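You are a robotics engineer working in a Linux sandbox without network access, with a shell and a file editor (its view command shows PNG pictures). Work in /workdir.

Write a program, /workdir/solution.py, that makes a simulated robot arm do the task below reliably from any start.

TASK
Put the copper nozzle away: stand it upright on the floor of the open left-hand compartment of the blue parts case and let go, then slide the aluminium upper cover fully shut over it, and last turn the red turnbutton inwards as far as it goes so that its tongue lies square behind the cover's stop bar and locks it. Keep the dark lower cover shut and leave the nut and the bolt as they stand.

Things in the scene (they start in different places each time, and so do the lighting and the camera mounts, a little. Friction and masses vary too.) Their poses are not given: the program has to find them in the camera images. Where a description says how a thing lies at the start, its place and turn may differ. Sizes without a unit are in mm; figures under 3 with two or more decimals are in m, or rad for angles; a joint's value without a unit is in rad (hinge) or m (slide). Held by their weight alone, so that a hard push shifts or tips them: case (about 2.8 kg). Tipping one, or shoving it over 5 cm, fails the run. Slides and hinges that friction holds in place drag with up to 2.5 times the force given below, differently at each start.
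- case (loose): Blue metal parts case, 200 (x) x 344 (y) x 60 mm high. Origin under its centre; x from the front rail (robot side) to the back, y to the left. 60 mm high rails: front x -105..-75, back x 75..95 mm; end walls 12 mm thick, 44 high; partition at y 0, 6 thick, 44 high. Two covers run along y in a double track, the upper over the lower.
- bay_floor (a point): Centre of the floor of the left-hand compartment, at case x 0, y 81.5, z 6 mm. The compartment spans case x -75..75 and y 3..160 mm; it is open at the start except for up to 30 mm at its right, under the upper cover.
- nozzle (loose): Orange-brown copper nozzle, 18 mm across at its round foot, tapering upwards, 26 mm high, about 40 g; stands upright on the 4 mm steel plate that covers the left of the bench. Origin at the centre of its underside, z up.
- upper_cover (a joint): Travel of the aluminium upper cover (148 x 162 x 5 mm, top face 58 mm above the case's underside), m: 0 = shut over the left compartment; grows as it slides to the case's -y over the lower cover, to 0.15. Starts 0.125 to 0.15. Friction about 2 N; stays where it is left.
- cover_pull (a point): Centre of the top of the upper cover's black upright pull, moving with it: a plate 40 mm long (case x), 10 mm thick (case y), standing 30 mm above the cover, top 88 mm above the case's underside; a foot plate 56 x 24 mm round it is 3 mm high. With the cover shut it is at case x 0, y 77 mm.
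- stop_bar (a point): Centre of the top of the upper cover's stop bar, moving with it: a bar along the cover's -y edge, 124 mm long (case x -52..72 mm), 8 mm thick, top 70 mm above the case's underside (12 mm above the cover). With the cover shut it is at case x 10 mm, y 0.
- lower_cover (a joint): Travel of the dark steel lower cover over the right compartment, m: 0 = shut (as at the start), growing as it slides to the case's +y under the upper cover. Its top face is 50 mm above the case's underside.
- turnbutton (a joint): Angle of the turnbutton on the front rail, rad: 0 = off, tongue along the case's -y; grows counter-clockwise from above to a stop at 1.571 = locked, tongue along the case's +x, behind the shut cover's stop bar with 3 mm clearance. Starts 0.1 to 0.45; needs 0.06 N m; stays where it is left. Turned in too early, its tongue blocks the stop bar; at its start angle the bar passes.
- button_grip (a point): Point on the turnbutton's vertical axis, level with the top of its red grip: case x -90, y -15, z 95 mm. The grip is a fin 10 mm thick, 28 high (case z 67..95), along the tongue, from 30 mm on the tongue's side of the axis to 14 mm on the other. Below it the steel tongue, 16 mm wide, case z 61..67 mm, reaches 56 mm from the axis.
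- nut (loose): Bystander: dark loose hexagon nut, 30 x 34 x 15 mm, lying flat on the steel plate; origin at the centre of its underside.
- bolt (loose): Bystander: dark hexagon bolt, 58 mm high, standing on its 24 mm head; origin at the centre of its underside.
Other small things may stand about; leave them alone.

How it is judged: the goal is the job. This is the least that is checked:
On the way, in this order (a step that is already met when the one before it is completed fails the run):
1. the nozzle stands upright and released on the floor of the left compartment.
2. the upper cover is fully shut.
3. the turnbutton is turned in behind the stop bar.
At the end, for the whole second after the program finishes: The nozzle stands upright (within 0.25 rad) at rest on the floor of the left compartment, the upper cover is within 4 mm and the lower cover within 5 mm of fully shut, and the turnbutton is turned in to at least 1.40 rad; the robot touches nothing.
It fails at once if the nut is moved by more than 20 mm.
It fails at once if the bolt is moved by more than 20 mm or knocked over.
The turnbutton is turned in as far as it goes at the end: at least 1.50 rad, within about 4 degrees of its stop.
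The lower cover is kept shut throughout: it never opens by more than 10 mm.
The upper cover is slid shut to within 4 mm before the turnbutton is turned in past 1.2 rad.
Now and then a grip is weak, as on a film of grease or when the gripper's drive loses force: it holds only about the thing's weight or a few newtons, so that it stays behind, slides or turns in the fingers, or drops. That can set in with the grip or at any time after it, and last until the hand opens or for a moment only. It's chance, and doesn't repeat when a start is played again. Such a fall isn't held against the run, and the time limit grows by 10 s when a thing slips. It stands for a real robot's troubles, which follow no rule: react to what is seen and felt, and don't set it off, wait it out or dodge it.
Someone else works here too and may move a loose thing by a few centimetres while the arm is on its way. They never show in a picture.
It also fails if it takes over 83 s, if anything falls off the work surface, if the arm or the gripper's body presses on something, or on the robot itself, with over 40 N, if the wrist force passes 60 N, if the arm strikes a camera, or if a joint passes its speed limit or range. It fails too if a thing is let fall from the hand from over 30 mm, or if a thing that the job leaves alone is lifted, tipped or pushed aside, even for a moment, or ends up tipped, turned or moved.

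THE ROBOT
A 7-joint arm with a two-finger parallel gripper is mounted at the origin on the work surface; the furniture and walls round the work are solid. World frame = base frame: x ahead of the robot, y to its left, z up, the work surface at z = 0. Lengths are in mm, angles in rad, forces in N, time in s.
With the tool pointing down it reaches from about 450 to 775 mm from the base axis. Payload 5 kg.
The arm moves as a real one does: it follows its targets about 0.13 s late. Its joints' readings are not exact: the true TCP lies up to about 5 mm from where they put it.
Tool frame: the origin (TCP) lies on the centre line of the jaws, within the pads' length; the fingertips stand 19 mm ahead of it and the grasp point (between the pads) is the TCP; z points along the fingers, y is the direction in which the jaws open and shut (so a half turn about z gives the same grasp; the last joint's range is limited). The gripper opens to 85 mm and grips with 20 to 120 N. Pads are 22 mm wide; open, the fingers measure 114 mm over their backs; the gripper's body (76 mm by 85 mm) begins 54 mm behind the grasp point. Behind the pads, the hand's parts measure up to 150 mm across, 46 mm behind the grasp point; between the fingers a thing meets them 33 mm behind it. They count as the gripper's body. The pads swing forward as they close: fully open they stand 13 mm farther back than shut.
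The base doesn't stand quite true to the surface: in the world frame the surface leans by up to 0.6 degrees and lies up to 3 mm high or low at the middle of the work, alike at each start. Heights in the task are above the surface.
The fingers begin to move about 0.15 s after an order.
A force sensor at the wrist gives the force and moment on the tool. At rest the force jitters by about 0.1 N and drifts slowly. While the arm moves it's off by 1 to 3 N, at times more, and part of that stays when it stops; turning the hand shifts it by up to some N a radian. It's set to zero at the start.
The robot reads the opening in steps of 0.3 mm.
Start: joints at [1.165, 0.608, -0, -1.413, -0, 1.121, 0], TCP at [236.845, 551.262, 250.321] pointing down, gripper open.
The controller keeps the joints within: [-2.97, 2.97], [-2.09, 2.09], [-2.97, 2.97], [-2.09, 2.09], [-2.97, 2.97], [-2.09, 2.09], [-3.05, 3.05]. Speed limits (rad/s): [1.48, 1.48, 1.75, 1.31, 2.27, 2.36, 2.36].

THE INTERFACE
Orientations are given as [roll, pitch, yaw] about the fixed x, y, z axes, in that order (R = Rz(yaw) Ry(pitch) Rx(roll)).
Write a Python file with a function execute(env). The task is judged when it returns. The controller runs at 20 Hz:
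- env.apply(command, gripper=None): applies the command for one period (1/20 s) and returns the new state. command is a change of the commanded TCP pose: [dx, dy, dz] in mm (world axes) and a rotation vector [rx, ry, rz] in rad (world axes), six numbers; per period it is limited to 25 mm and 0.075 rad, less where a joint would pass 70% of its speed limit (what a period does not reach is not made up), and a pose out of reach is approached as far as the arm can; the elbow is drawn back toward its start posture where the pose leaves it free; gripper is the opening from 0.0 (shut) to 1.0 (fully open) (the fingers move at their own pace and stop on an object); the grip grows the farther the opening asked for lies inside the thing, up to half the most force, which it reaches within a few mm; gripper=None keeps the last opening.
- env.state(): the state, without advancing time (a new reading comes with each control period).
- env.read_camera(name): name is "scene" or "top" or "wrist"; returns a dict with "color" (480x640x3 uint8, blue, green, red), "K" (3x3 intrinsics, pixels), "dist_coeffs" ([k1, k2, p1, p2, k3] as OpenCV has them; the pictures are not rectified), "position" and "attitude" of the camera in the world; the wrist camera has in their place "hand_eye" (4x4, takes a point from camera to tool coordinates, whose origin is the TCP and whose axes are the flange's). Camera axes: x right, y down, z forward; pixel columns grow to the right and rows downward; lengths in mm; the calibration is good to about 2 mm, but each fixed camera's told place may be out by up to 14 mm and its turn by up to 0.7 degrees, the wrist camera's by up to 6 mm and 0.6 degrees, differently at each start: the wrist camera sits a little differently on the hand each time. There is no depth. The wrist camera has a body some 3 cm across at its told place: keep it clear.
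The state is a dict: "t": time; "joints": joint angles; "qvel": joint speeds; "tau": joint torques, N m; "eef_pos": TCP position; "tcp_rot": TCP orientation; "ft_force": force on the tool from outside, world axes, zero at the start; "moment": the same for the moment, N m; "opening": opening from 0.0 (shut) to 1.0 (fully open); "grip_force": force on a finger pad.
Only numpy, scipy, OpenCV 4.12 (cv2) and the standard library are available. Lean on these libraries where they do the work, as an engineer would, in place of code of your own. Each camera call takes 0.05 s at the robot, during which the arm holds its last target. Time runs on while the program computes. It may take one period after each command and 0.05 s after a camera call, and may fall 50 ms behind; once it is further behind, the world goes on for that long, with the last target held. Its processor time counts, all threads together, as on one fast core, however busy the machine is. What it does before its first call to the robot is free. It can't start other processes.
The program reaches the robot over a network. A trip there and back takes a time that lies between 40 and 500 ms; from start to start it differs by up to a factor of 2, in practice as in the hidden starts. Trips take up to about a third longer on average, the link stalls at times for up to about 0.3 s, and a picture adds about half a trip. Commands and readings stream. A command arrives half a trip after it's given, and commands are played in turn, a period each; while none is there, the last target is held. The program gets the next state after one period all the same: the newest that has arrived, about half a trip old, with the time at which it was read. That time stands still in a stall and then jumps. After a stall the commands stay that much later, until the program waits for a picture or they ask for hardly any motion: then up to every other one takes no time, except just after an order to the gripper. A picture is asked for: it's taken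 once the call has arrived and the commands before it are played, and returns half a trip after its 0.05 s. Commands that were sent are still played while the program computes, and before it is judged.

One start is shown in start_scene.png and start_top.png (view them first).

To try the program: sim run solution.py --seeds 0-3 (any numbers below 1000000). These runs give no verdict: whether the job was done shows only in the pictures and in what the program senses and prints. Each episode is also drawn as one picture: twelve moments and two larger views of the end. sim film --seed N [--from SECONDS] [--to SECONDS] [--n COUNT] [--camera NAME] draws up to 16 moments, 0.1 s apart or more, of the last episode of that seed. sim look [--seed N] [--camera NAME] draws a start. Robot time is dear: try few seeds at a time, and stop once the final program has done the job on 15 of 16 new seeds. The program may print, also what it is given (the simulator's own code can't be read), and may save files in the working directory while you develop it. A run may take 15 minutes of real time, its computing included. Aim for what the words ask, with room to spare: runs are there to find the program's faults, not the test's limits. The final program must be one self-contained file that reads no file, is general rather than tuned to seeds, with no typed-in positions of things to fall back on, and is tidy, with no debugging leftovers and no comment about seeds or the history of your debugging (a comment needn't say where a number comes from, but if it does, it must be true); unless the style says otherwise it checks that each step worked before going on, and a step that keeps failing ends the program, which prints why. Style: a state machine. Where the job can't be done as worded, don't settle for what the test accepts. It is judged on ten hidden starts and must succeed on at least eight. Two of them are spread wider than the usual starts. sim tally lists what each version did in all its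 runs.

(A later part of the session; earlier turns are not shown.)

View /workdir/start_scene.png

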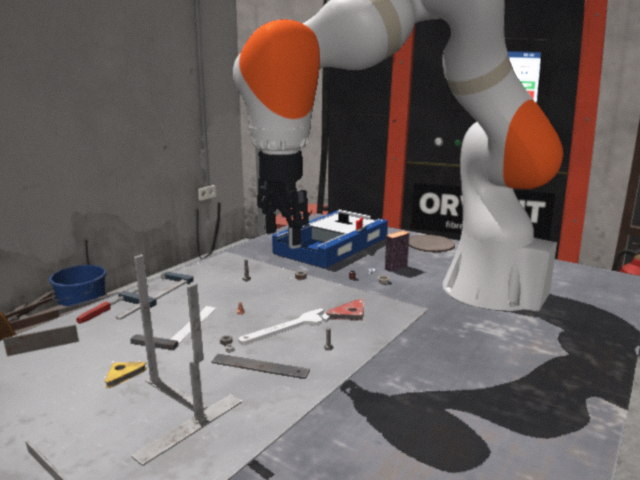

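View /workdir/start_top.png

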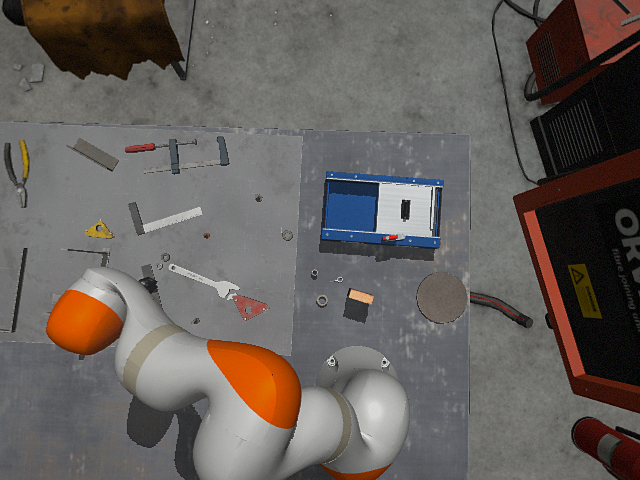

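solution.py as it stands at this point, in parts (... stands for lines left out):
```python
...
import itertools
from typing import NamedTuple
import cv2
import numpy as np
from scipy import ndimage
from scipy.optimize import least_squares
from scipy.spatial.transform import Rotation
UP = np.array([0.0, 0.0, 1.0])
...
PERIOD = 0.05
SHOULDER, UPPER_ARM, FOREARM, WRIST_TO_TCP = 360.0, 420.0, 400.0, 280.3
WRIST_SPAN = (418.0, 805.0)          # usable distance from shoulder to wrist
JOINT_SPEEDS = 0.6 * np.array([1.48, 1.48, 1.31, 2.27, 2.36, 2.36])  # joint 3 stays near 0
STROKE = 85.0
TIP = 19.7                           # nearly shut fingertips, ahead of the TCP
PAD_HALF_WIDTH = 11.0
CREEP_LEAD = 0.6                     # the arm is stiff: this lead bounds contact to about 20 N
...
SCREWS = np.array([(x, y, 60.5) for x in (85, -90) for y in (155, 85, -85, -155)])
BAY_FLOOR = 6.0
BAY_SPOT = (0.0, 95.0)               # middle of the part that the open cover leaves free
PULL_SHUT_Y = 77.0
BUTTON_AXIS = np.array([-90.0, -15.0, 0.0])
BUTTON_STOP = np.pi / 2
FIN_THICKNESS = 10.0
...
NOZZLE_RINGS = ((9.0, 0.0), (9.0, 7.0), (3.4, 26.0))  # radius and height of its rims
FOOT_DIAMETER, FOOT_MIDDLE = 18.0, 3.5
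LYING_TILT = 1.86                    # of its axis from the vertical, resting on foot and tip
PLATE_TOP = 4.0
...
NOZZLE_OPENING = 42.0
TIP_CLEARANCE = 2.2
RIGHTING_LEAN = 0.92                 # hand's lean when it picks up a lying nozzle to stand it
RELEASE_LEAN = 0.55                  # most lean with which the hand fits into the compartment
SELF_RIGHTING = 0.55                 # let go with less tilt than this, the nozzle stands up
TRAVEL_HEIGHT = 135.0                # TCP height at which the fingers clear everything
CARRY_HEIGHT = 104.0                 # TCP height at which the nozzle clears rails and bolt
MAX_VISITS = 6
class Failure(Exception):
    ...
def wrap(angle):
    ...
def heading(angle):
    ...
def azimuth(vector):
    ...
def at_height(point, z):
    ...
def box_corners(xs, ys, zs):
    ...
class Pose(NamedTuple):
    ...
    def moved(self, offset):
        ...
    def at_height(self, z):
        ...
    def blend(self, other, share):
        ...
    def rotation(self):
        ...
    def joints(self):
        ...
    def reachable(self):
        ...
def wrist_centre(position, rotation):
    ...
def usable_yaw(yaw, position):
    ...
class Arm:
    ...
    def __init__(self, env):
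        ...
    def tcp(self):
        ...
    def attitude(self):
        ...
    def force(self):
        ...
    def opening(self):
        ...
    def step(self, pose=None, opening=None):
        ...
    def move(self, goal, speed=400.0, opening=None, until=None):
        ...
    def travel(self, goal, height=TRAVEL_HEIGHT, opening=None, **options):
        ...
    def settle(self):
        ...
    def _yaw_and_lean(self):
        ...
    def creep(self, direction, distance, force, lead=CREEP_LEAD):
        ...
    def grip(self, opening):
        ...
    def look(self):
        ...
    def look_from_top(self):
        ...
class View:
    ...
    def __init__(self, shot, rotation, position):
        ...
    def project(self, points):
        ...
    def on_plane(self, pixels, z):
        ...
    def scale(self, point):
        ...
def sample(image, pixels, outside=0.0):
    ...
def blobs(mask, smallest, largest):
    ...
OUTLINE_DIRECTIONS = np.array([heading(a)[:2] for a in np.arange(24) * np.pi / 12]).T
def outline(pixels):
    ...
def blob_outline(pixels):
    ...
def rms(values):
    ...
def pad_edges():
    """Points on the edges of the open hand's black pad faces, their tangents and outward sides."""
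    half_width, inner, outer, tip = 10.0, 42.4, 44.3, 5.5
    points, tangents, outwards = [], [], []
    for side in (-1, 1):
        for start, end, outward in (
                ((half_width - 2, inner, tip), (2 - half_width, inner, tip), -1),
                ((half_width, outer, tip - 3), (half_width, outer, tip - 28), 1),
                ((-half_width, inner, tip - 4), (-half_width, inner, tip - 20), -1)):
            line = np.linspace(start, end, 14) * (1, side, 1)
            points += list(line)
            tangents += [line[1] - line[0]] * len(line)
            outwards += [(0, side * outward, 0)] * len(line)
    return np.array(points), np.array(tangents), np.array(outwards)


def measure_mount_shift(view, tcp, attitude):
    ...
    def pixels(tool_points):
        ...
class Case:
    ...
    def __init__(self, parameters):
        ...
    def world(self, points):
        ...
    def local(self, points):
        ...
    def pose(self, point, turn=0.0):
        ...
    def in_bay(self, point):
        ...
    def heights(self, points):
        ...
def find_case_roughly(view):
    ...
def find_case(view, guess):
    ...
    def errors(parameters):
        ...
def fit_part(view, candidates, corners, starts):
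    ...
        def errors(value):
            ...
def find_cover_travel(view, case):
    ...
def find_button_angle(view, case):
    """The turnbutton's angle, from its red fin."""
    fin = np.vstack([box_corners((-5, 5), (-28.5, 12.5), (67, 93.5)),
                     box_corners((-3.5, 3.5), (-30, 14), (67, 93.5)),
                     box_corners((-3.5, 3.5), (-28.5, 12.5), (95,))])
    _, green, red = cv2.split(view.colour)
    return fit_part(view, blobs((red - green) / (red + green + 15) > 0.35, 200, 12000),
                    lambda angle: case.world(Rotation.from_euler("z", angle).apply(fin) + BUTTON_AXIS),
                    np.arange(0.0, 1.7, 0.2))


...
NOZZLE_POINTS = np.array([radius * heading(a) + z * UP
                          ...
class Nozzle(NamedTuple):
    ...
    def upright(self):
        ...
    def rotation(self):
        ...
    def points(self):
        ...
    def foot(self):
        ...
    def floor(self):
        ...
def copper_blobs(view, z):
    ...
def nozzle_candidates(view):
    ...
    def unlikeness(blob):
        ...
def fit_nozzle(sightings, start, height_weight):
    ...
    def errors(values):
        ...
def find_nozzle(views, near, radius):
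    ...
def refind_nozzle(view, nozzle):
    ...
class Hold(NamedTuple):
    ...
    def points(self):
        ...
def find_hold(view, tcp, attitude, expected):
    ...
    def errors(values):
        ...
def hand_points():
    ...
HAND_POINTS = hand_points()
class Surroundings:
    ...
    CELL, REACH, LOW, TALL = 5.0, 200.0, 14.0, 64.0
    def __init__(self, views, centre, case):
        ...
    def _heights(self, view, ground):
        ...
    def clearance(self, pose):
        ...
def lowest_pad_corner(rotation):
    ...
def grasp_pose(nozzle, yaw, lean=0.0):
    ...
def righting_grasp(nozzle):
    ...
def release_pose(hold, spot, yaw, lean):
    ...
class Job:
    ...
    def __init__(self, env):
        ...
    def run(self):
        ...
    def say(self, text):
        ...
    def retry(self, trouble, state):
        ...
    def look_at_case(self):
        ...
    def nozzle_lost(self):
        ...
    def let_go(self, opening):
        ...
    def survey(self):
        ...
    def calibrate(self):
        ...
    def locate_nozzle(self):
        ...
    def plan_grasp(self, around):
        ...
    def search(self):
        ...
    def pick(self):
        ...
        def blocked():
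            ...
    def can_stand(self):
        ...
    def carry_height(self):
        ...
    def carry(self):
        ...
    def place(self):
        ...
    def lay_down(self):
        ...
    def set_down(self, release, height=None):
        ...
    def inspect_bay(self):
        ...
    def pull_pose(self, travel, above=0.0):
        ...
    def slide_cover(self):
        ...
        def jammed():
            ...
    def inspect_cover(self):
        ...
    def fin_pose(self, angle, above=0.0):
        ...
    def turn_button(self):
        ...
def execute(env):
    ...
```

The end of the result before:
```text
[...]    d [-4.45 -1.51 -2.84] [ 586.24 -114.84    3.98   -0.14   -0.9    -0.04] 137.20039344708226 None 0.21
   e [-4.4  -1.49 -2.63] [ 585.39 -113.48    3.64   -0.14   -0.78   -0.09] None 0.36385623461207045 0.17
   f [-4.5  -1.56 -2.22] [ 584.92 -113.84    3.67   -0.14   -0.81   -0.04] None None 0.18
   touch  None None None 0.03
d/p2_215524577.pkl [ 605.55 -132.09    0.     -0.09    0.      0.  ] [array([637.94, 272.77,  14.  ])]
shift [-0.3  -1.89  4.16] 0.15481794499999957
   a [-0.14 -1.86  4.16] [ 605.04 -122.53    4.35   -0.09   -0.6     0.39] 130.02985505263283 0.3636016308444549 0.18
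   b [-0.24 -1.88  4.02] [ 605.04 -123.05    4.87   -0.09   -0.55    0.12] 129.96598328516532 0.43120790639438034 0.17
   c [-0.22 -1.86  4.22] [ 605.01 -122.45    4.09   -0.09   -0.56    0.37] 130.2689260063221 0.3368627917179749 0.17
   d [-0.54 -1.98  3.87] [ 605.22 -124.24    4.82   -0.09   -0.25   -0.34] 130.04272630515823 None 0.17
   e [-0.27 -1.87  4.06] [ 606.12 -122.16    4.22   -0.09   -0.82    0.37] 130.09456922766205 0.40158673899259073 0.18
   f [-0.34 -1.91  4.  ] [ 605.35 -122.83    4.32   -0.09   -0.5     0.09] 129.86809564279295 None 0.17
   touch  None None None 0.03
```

```bash
cd /workdir; python3 - <<'E'
s=open('solution.py').read()
s=s.replace("""    half_width, inner, outer, tip = 10.0, 42.4, 44.3, 5.5
""","""    half_width, inner, outer, tip = 10.0, 42.4, 44.3, 5.9
    middle = (0.6, 0.25, 0.0)
""").replace("np.linspace(start, end, 14) * (1, side, 1)\n","np.linspace(start, end, 14) * (1, side, 1) + middle\n")
open('solution.py','w').write(s)
E
cat > t9.py <<'E'
exec(open('t8.py').read().split('for f in')[0])
data=[];ims=[]
for n,f in enumerate(sorted(glob.glob('d/p[12]*'))):
    P=pickle.load(open(f,'rb'))[0]; c=P[0]
    case=find_case_roughly(View(c,Rotation.from_euler('xyz',c['attitude']).as_matrix(),c['position'])); sh=measure_mount_shift(*view(P[1]))
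    for c in P[2:]:
        if 'hand_eye' not in c: continue
        v=view(c,sh)[0]; k=find_case(v,case); a=k and find_button_angle(v,k)
        if a is None: continue
        _,g,r=cv2.split(v.colour); m=(r-g)/(r+g+15)>.35; ctr=v.project(k.world([-90,-20,80]))
        b=min(blobs(m,200,12000),key=lambda b:np.linalg.norm(b.mean(0)-ctr)); data.append((n,v,k,blob_outline(b)))
        u,w=ctr.astype(int); im=v.colour.astype(np.uint8).copy(); im[m&~ndimage.binary_erosion(m)]=(0,255,0)
        ims.append(cv2.resize(im[w-60:w+60,u-60:u+60],None,fx=3,fy=3,interpolation=0))
def fin(m):
    t,a,b,z0,z1,c,cz,cb=m
    return np.vstack([box_corners((-t,t),(-a+c,b-c),(z0+cb,z1-cz)),box_corners((-t+c,t-c),(-a,b),(z0+cb,z1-cz)),box_corners((-t+cz,t-cz),(-a+cz,b-cz),(z1,)),box_corners((-t+cb,t-cb),(-a+cb,b-cb),(z0,))])
def e1(d,m,a): return outline(d[1].project(d[2].world(Rotation.from_euler('z',a).apply(fin(m))+BUTTON_AXIS)))-d[3]
r=least_squares(lambda x:np.concatenate([e1(d,x[4:],x[d[0]]) for d in data]),[.3,.25,.35,.4,5,30,14,67,95,1.5,1.5,1],loss='soft_l1',f_scale=.5)
print(r.x,rms(r.fun))
for d in data:
    q=least_squares(lambda a:e1(d,r.x[4:],a[0]),[.3],loss='soft_l1'); print(d[0],q.x[0].round(3),rms(q.fun))
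while len(ims)%5: ims.append(ims[0]*0)
cv2.imwrite('m.png',np.vstack([np.hstack(ims[i:i+5]) for i in range(0,len(ims),5)]))
E
python3 t9.py
```

View /workdir/m.png

```text
[ 0.34  0.23  0.33  0.39  4.53 29.42 13.43 68.67 94.39  1.66  1.44  1.  ] 0.32665695617095
0 0.342 0.2791492273610632
0 0.339 0.4109944182496487
1 0.23 0.3039679563758599
1 0.234 0.2992959524061907
1 0.231 0.3513998502833524
2 0.334 0.3230756482183473
2 0.335 0.2439229010714161
2 0.332 0.3398336636548632
2 0.333 0.35763626849158997
3 0.385 0.33244988976903955
3 0.398 0.24526628325701458
3 0.406 0.32565411137220523
3 0.391 0.3072735152000942
```

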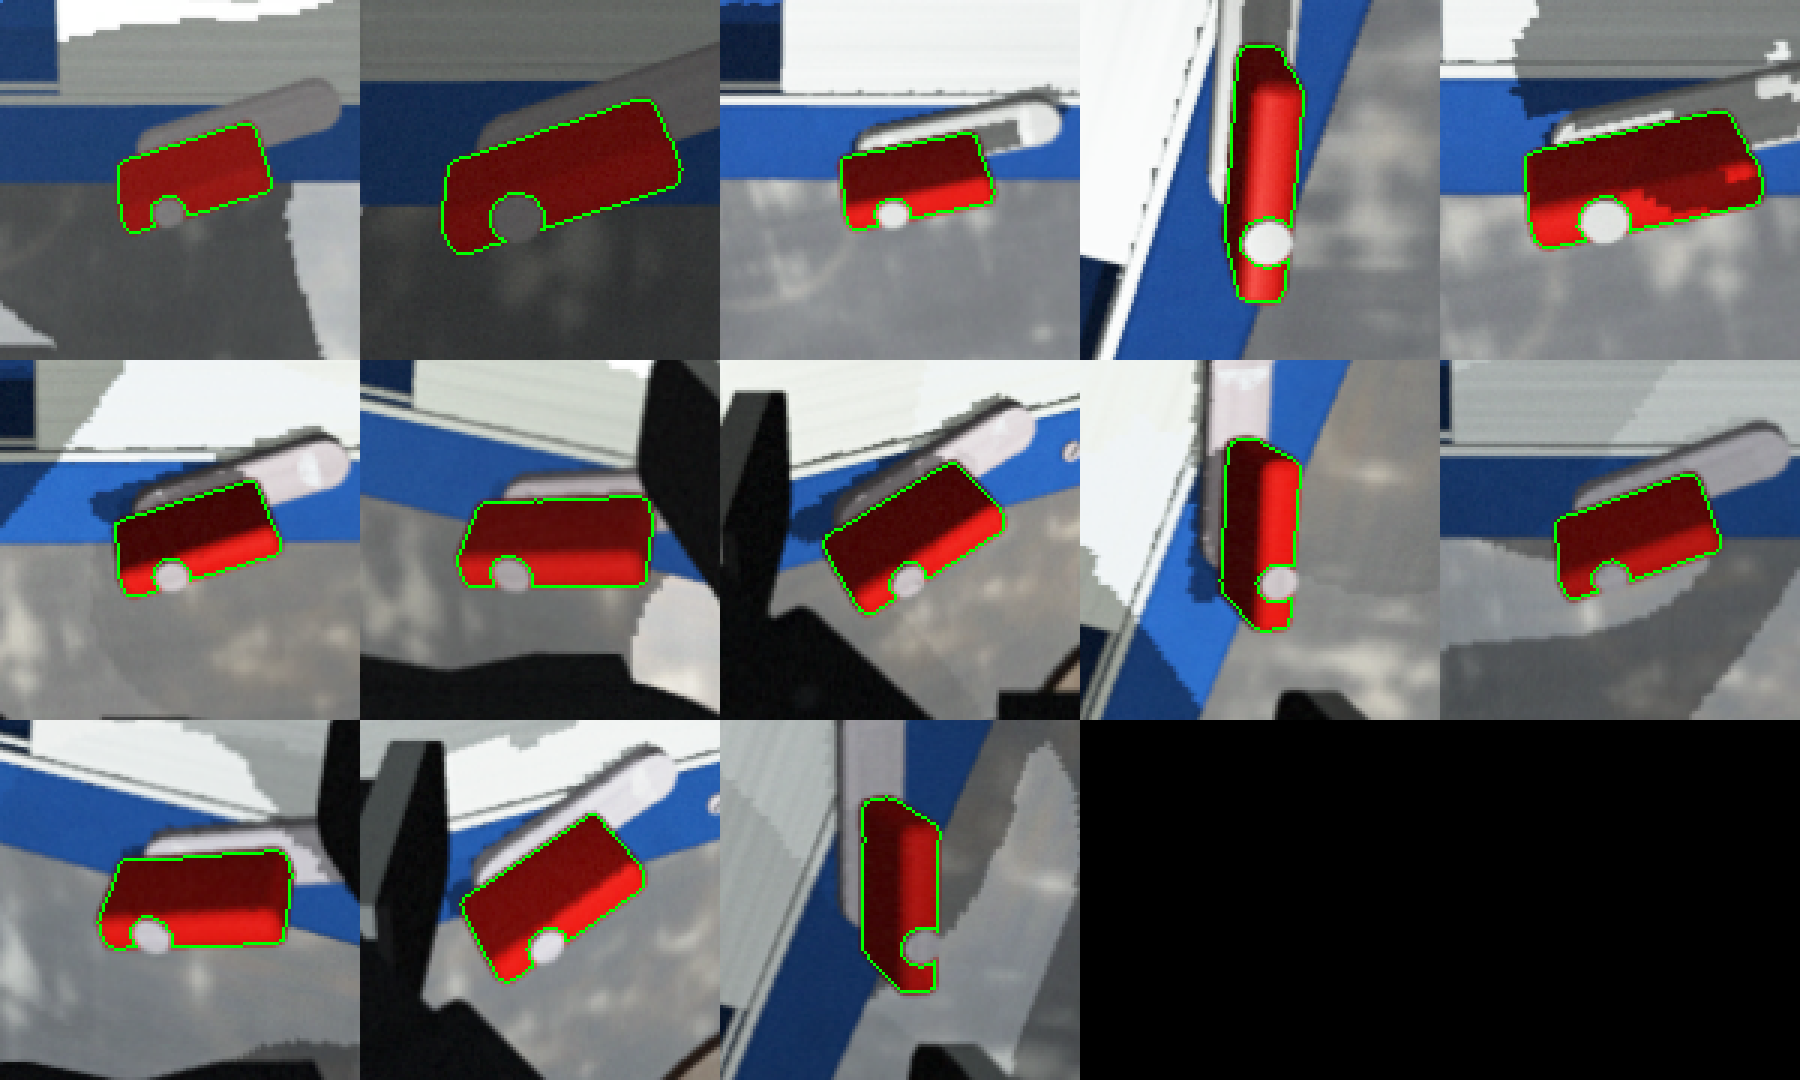

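```bash
cd /workdir; python3 - <<'E'
s=open('solution.py').read()
a=s.index("    fin = np.vstack([box"); b=s.index("                    lambda angle: case.world(Rot")
s=s[:a]+'''    fin = np.vstack([box_corners((-4.5, 4.5), (-27.8, 11.8), (69.7, 93)),  # the red face, rounded off
                     box_corners((-2.9, 2.9), (-29.4, 13.4), (69.7, 93)),
                     box_corners((-3.3, 3.3), (-28.2, 12.2), (68.7, 94.4))])
    _, green, red = cv2.split(view.colour)
    hub = case.world(BUTTON_AXIS + 85 * UP)
    pieces = [pixels for pixels in blobs((red - green) / (red + green + 15) > 0.35, 15, 12000)
              if np.linalg.norm(view.on_plane(pixels.mean(axis=0), hub[2]) - hub) < 30]
    return fit_part(view, [np.vstack(pieces)] if pieces else [],
'''+s[b:]
open('solution.py','w').write(s)
E
cat > go.sh <<'E'
cd /workdir; cat solution.py harness.py $2 > dev.py; sim run dev.py --seeds $1
E
chmod +x go.sh; time ./go.sh 3-4
```

```text
seed 3: ran (41.94 s, 0.33 s of it while the program computed)
  peaks (forces smoothed over 0.04 s; joint_speed as a share of its limit): {'wrist_N': 3.59, 'joint_speed': 0.56}; upsets: ['nozzle was moved 25 mm at 0.8 s']
  printed:
    d/r_9216048880.pkl
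    [  0.0 s] survey
    [  0.0 s] calibrate
    [  0.3 s] locate_nozzle
    [  2.7 s] pick
    [  8.1 s]   no firm grip on the nozzle's foot
    [  8.1 s] locate_nozzle
    [ 11.3 s] pick
    [ 16.0 s]   no firm grip on the nozzle's foot
    [ 16.0 s] locate_nozzle
    [ 18.2 s] pick
    [ 22.4 s]   no firm grip on the nozzle's foot
    [ 22.4 s] locate_nozzle
    [ 24.1 s] pick
    [ 28.5 s]   no firm grip on the nozzle's foot
    [ 28.5 s] locate_nozzle
    [ 30.2 s] pick
    [ 34.6 s]   no firm grip on the nozzle's foot
    [ 34.6 s] locate_nozzle
    [ 36.3 s] pick
    [ 40.6 s]   no firm grip on the nozzle's foot
    [ 40.6 s] giving up: 'locate_nozzle' keeps failing; last trouble: no firm grip on the nozzle's foot
seed 4: ran (41.6 s, 0.52 s of it while the program computed)
  peaks (forces smoothed over 0.04 s; joint_speed as a share of its limit): {'wrist_N': 14.35, 'joint_speed': 0.52}
  printed:
    d/r_9216047824.pkl
    [  0.0 s] survey
    [  0.0 s] calibrate
    [  0.3 s] locate_nozzle
    [  3.2 s] pick
    [  7.9 s]   no firm grip on the nozzle's foot
    [  7.9 s] locate_nozzle
    [  9.6 s] pick
    [ 14.1 s]   no firm grip on the nozzle's foot
    [ 14.1 s] locate_nozzle
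    [ 15.9 s] pick
    [ 20.5 s]   no firm grip on the nozzle's foot
    [ 20.5 s] locate_nozzle
    [ 22.3 s] pick
    [ 27.0 s]   no firm grip on the nozzle's foot
    [ 27.0 s] locate_nozzle
    [ 28.9 s] pick
    [ 33.5 s]   no firm grip on the nozzle's foot
    [ 33.5 s] locate_nozzle
    [ 35.4 s] pick
    [ 40.2 s]   no firm grip on the nozzle's foot
    [ 40.2 s] giving up: 'locate_nozzle' keeps failing; last trouble: no firm grip on the nozzle's foot
seed 3 drawn, picture: /workdir/pics/film_9_3.png
seed 4 drawn, picture: /workdir/pics/film_9_4.png
2 run

real	2m8.703s
user	0m0.044s
sys	0m0.018s
```

```bash
cd /workdir; cat > tr.py <<'E'
import sys,pickle,glob,numpy as np
np.set_printoptions(precision=2,suppress=True,linewidth=170)
f=glob.glob('d/r_*%s.pkl'%sys.argv[1])[0]; pics,log,marks,sh=pickle.load(open(f,'rb'))
a,b=float(sys.argv[2]),float(sys.argv[3]); k=int(sys.argv[4]) if len(sys.argv)>4 else 1
for i,(c,g,s) in enumerate(log):
    if a<=s['t']<=b and (i%k==0 or g is not None): print('%.2f'%s['t'],c[:3],'g',g and round(g*85,1),s['eef_pos'],'yaw %.3f'%s['tcp_rot'][2],'F',s['ft_force'],'Mz %.3f op %.2f gf %.1f'%(s['moment'][2],s['opening']*85,s['grip_force']))
E
python3 tr.py 8880 5.4 7.4; python3 tr.py 7824 5.2 7.2
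```

```text
5.41 [ 0.   -0.01 -1.95] g None [422.64 507.27  72.43] yaw -1.160 F [-0.1  -0.79 -0.31] Mz 0.008 op 41.98 gf 0.0
5.45 [ 0.   -0.01 -2.38] g None [422.64 507.27  71.68] yaw -1.160 F [ 0.23 -0.75  0.18] Mz 0.002 op 41.98 gf 0.0
5.51 [ 0.   -0.02 -2.81] g None [422.65 507.27  70.17] yaw -1.160 F [-0.11 -0.76 -0.53] Mz -0.002 op 41.98 gf 0.0
5.56 [ 0.   -0.02 -3.25] g None [422.66 507.26  68.4 ] yaw -1.160 F [ 0.35 -0.6  -0.14] Mz -0.008 op 41.98 gf 0.0
5.61 [ 0.   -0.02 -3.46] g None [422.66 507.26  66.19] yaw -1.160 F [ 0.16 -0.79 -0.04] Mz 0.002 op 41.98 gf 0.0
5.65 [ 0.   -0.02 -3.46] g None [422.67 507.24  64.01] yaw -1.160 F [ 0.23 -0.41  0.19] Mz -0.012 op 41.98 gf 0.0
5.70 [ 0.   -0.02 -3.46] g None [422.66 507.22  61.05] yaw -1.160 F [-0.32 -0.01  0.34] Mz 0.003 op 41.98 gf 0.0
5.76 [ 0.   -0.02 -3.46] g None [422.66 507.18  57.29] yaw -1.160 F [ 0.05 -0.54  0.24] Mz -0.007 op 41.98 gf 0.0
5.80 [ 0.   -0.02 -3.46] g None [422.66 507.16  54.49] yaw -1.160 F [-0.13 -0.8  -0.62] Mz 0.004 op 41.98 gf 0.0
5.86 [ 0.   -0.02 -3.25] g None [422.66 507.12  50.5 ] yaw -1.160 F [-0.4  -0.85 -0.59] Mz 0.005 op 41.98 gf 0.0
5.91 [ 0.   -0.02 -2.81] g None [422.66 507.1   47.07] yaw -1.160 F [-1.17 -0.39 -0.87] Mz -0.005 op 41.98 gf 0.0
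5.95 [ 0.   -0.01 -2.38] g None [422.65 507.08  44.24] yaw -1.160 F [ 0.23 -0.65 -0.62] Mz -0.008 op 41.98 gf 0.0
6.01 [ 0.   -0.01 -1.95] g None [422.63 507.04  40.49] yaw -1.160 F [-0.79 -0.38 -0.93] Mz -0.009 op 41.98 gf 0.0
6.06 [ 0.   -0.01 -1.51] g None [422.62 507.02  37.6 ] yaw -1.160 F [-0.67 -0.77 -0.08] Mz 0.002 op 41.98 gf 0.0
6.11 [ 0.   -0.01 -1.08] g None [422.62 506.98  35.1 ] yaw -1.160 F [-0.12 -0.52 -0.29] Mz -0.006 op 41.98 gf 0.0
6.16 [ 0.   -0.   -0.65] g None [422.61 506.98  33.01] yaw -1.160 F [-0.13 -0.97 -0.49] Mz -0.004 op 41.98 gf 0.0
6.21 [ 0.   -0.   -0.22] g None [422.6  506.96  31.33] yaw -1.160 F [-0.31 -1.18 -0.45] Mz 0.001 op 41.98 gf 0.0
6.26 [0. 0. 0.] g None [422.6  506.95  30.09] yaw -1.160 F [-0.11 -0.3  -0.44] Mz -0.004 op 41.98 gf 0.0
6.30 [0. 0. 0.] g None [422.6  506.95  29.39] yaw -1.160 F [-0.02 -0.89 -0.35] Mz -0.003 op 41.98 gf 0.0
6.36 [0. 0. 0.] g None [422.61 506.94  28.83] yaw -1.160 F [-0.02 -0.52 -0.62] Mz -0.008 op 41.98 gf 0.0
6.41 [0. 0. 0.] g None [422.62 506.95  28.62] yaw -1.160 F [ 0.16 -0.33 -0.43] Mz -0.003 op 41.98 gf 0.0
6.45 [0. 0. 0.] g 14.5 [422.62 506.96  28.53] yaw -1.160 F [-0.24 -0.61 -0.12] Mz 0.009 op 41.98 gf 0.0
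6.50 [0. 0. 0.] g None [422.63 506.97  28.48] yaw -1.160 F [-0.12 -0.39 -0.24] Mz -0.005 op 41.98 gf 0.0
6.55 [0. 0. 0.] g None [422.63 506.97  28.46] yaw -1.160 F [-0.15 -0.54 -0.31] Mz -0.004 op 41.98 gf 0.0
6.61 [0. 0. 0.] g None [422.63 506.98  28.45] yaw -1.160 F [-0.18 -0.45 -0.17] Mz -0.011 op 41.98 gf 0.0
6.66 [0. 0. 0.] g None [422.63 506.98  28.45] yaw -1.160 F [-0.2  -0.31 -0.15] Mz 0.002 op 36.06 gf 0.0
6.71 [0. 0. 0.] g None [422.64 506.97  28.44] yaw -1.160 F [-0.09 -0.53 -0.28] Mz -0.005 op 28.67 gf 0.0
6.76 [0. 0. 0.] g None [422.63 506.98  28.44] yaw -1.160 F [-0.06 -0.28 -0.16] Mz 0.003 op 21.28 gf 0.0
6.81 [0. 0. 0.] g None [422.64 506.98  28.47] yaw -1.160 F [-0.84 -0.99  5.66] Mz -0.008 op 15.37 gf 29.3
6.86 [0. 0. 0.] g None [422.67 507.03  28.56] yaw -1.160 F [-0.72 -0.79  2.91] Mz 0.001 op 15.08 gf 33.4
6.90 [0. 0. 0.] g 42.0 [422.67 507.04  28.56] yaw -1.160 F [-0.64 -1.01  2.9 ] Mz -0.015 op 15.08 gf 33.5
6.95 [0. 0. 0.] g None [422.68 507.03  28.56] yaw -1.160 F [-0.76 -0.78  2.98] Mz -0.004 op 15.08 gf 33.5
7.00 [0. 0. 0.] g None [422.68 507.02  28.56] yaw -1.160 F [-0.56 -0.99  3.19] Mz 0.005 op 15.08 gf 33.5
7.06 [0. 0. 0.] g None [422.68 507.03  28.57] yaw -1.160 F [-0.54 -0.91  3.24] Mz -0.007 op 15.08 gf 33.5
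7.11 [0. 0. 0.] g None [422.66 507.01  28.5 ] yaw -1.160 F [-0.39 -0.58 -0.19] Mz 0.005 op 20.99 gf 0.0
7.16 [0. 0. 0.] g None [422.63 506.98  28.45] yaw -1.160 F [-0.34 -0.68 -0.05] Mz -0.007 op 28.38 gf 0.0
7.21 [0. 0. 0.] g None [422.63 506.98  28.44] yaw -1.160 F [-0.34 -0.48 -0.1 ] Mz -0.010 op 35.77 gf 0.0
7.25 [0. 0. 0.] g None [422.63 506.98  28.45] yaw -1.160 F [-0.13 -0.64 -0.26] Mz -0.008 op 41.39 gf 0.0
7.31 [0.   0.   0.74] g None [422.63 506.98  28.44] yaw -1.160 F [-0.33 -0.76 -0.37] Mz 0.001 op 41.98 gf 0.0
7.32 [0.   0.   2.22] g None [422.64 506.98  28.44] yaw -1.160 F [-0.39 -0.51 -0.36] Mz -0.005 op 41.98 gf 0.0
7.32 [0.  0.  3.7] g None [422.64 506.98  28.44] yaw -1.160 F [-0.39 -0.51 -0.36] Mz -0.005 op 41.98 gf 0.0
5.24 [ 0.    0.   -3.46] g None [335.82 260.69  63.82] yaw 0.338 F [0.6  0.66 0.08] Mz 0.003 op 41.98 gf 0.0
5.28 [ 0.    0.   -3.46] g None [335.82 260.7   61.65] yaw 0.338 F [0.29 0.67 0.94] Mz -0.001 op 41.98 gf 0.0
5.34 [ 0.    0.   -3.46] g None [335.8  260.68  58.14] yaw 0.338 F [-0.15  0.43 -0.08] Mz -0.002 op 41.98 gf 0.0
5.39 [ 0.    0.   -3.46] g None [335.81 260.68  54.91] yaw 0.338 F [-0.29  0.77  0.37] Mz -0.009 op 41.98 gf 0.0
5.43 [ 0.    0.   -3.46] g None [335.81 260.7   52.14] yaw 0.338 F [-0.19  1.17 -0.1 ] Mz -0.004 op 41.98 gf 0.0
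5.49 [ 0.    0.   -3.25] g None [335.8  260.68  48.16] yaw 0.338 F [ 0.7   0.63 -0.27] Mz 0.001 op 41.98 gf 0.0
5.53 [ 0.    0.   -2.81] g None [335.81 260.69  45.3 ] yaw 0.338 F [ 0.38  0.66 -0.64] Mz 0.006 op 41.98 gf 0.0
5.58 [ 0.    0.   -2.38] g None [335.81 260.68  41.9 ] yaw 0.338 F [0.77 1.27 0.09] Mz 0.001 op 41.98 gf 0.0
5.63 [ 0.    0.   -1.95] g None [335.79 260.67  38.68] yaw 0.338 F [ 0.68  0.99 -0.18] Mz 0.003 op 41.98 gf 0.0
5.68 [ 0.    0.   -1.51] g None [335.81 260.68  35.79] yaw 0.338 F [0.57 0.99 0.11] Mz -0.011 op 41.98 gf 0.0
5.74 [ 0.    0.   -1.08] g None [335.78 260.66  32.81] yaw 0.338 F [0.81 0.29 0.08] Mz 0.017 op 41.98 gf 0.0
5.78 [ 0.    0.   -0.65] g None [335.77 260.65  31.03] yaw 0.338 F [ 0.27  0.77 -0.32] Mz -0.003 op 41.98 gf 0.0
5.83 [ 0.    0.   -0.22] g None [335.76 260.64  29.28] yaw 0.338 F [ 0.36  0.32 -0.12] Mz -0.018 op 41.98 gf 0.0
5.88 [0. 0. 0.] g None [335.75 260.64  27.96] yaw 0.338 F [ 0.    0.54 -0.17] Mz 0.002 op 41.98 gf 0.0
5.93 [0. 0. 0.] g None [335.75 260.64  27.08] yaw 0.338 F [-0.09  0.71 -0.25] Mz -0.012 op 41.98 gf 0.0
5.98 [0. 0. 0.] g None [335.75 260.64  26.57] yaw 0.338 F [ 0.27  0.56 -0.11] Mz 0.004 op 41.98 gf 0.0
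6.03 [0. 0. 0.] g None [335.76 260.65  26.32] yaw 0.338 F [ 0.52  0.71 -0.18] Mz 0.002 op 41.98 gf 0.0
6.08 [0. 0. 0.] g 14.5 [335.78 260.63  26.2 ] yaw 0.338 F [ 0.43  0.73 -0.15] Mz -0.005 op 41.98 gf 0.0
6.13 [0. 0. 0.] g None [335.78 260.64  26.15] yaw 0.338 F [ 0.32  1.   -0.14] Mz -0.014 op 41.98 gf 0.0
6.18 [0. 0. 0.] g None [335.77 260.66  26.12] yaw 0.338 F [ 0.46  0.66 -0.  ] Mz 0.003 op 41.98 gf 0.0
6.23 [0. 0. 0.] g None [335.77 260.67  26.11] yaw 0.338 F [ 0.38  0.59 -0.16] Mz -0.013 op 41.98 gf 0.0
6.29 [0. 0. 0.] g None [335.78 260.67  26.11] yaw 0.338 F [ 0.34  0.66 -0.27] Mz 0.002 op 36.06 gf 0.0
6.34 [0. 0. 0.] g None [335.78 260.67  26.11] yaw 0.338 F [ 0.41  0.6  -0.17] Mz -0.010 op 28.67 gf 0.0
6.38 [0. 0. 0.] g None [335.77 260.68  26.11] yaw 0.338 F [ 0.49  0.54 -0.2 ] Mz -0.007 op 22.47 gf 0.0
6.43 [0. 0. 0.] g None [335.77 260.67  26.11] yaw 0.338 F [-0.23 -0.19  6.64] Mz 0.002 op 15.96 gf 27.8
6.49 [0. 0. 0.] g None [335.79 260.7   26.17] yaw 0.338 F [-0.35  0.13  6.34] Mz -0.007 op 15.37 gf 37.6
6.53 [0. 0. 0.] g None [335.8  260.68  26.18] yaw 0.338 F [-0.52 -0.03  5.79] Mz 0.004 op 15.37 gf 37.6
6.58 [0. 0. 0.] g None [335.8  260.69  26.18] yaw 0.338 F [-0.59  0.01  5.87] Mz -0.002 op 15.37 gf 37.6
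6.64 [0. 0. 0.] g None [335.79 260.69  26.18] yaw 0.338 F [-0.49  0.22  5.82] Mz -0.005 op 15.37 gf 37.6
6.69 [0. 0. 0.] g 42.0 [335.79 260.69  26.17] yaw 0.338 F [-0.41  0.17  5.84] Mz 0.009 op 15.37 gf 37.6
6.74 [0. 0. 0.] g None [335.79 260.69  26.18] yaw 0.338 F [-0.53  0.17  5.94] Mz 0.002 op 15.37 gf 37.6
6.78 [0. 0. 0.] g None [335.79 260.69  26.17] yaw 0.338 F [-0.6   0.17  5.96] Mz 0.002 op 15.37 gf 37.6
6.83 [0. 0. 0.] g None [335.78 260.69  26.17] yaw 0.338 F [-0.56  0.05  5.74] Mz 0.000 op 15.37 gf 37.6
6.89 [0. 0. 0.] g None [335.78 260.68  26.13] yaw 0.338 F [ 0.29  0.55 -0.05] Mz -0.000 op 21.28 gf 0.0
6.93 [0. 0. 0.] g None [335.78 260.67  26.11] yaw 0.338 F [ 0.48  0.71 -0.2 ] Mz -0.003 op 27.20 gf 0.0
6.99 [0. 0. 0.] g None [335.78 260.68  26.11] yaw 0.338 F [ 0.39  0.56 -0.1 ] Mz 0.008 op 36.06 gf 0.0
7.04 [0. 0. 0.] g None [335.78 260.68  26.11] yaw 0.338 F [ 0.43  0.57 -0.09] Mz 0.003 op 41.68 gf 0.0
7.08 [0.   0.   0.76] g None [335.78 260.68  26.11] yaw 0.338 F [ 0.48  0.57 -0.3 ] Mz -0.004 op 41.98 gf 0.0
7.13 [0.   0.   2.27] g None [335.76 260.67  26.12] yaw 0.338 F [ 0.38  0.39 -0.28] Mz 0.005 op 41.98 gf 0.0
7.18 [0.   0.   3.78] g None [335.74 260.68  26.3 ] yaw 0.338 F [ 0.77  0.54 -0.76] Mz -0.001 op 41.98 gf 0.0
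```

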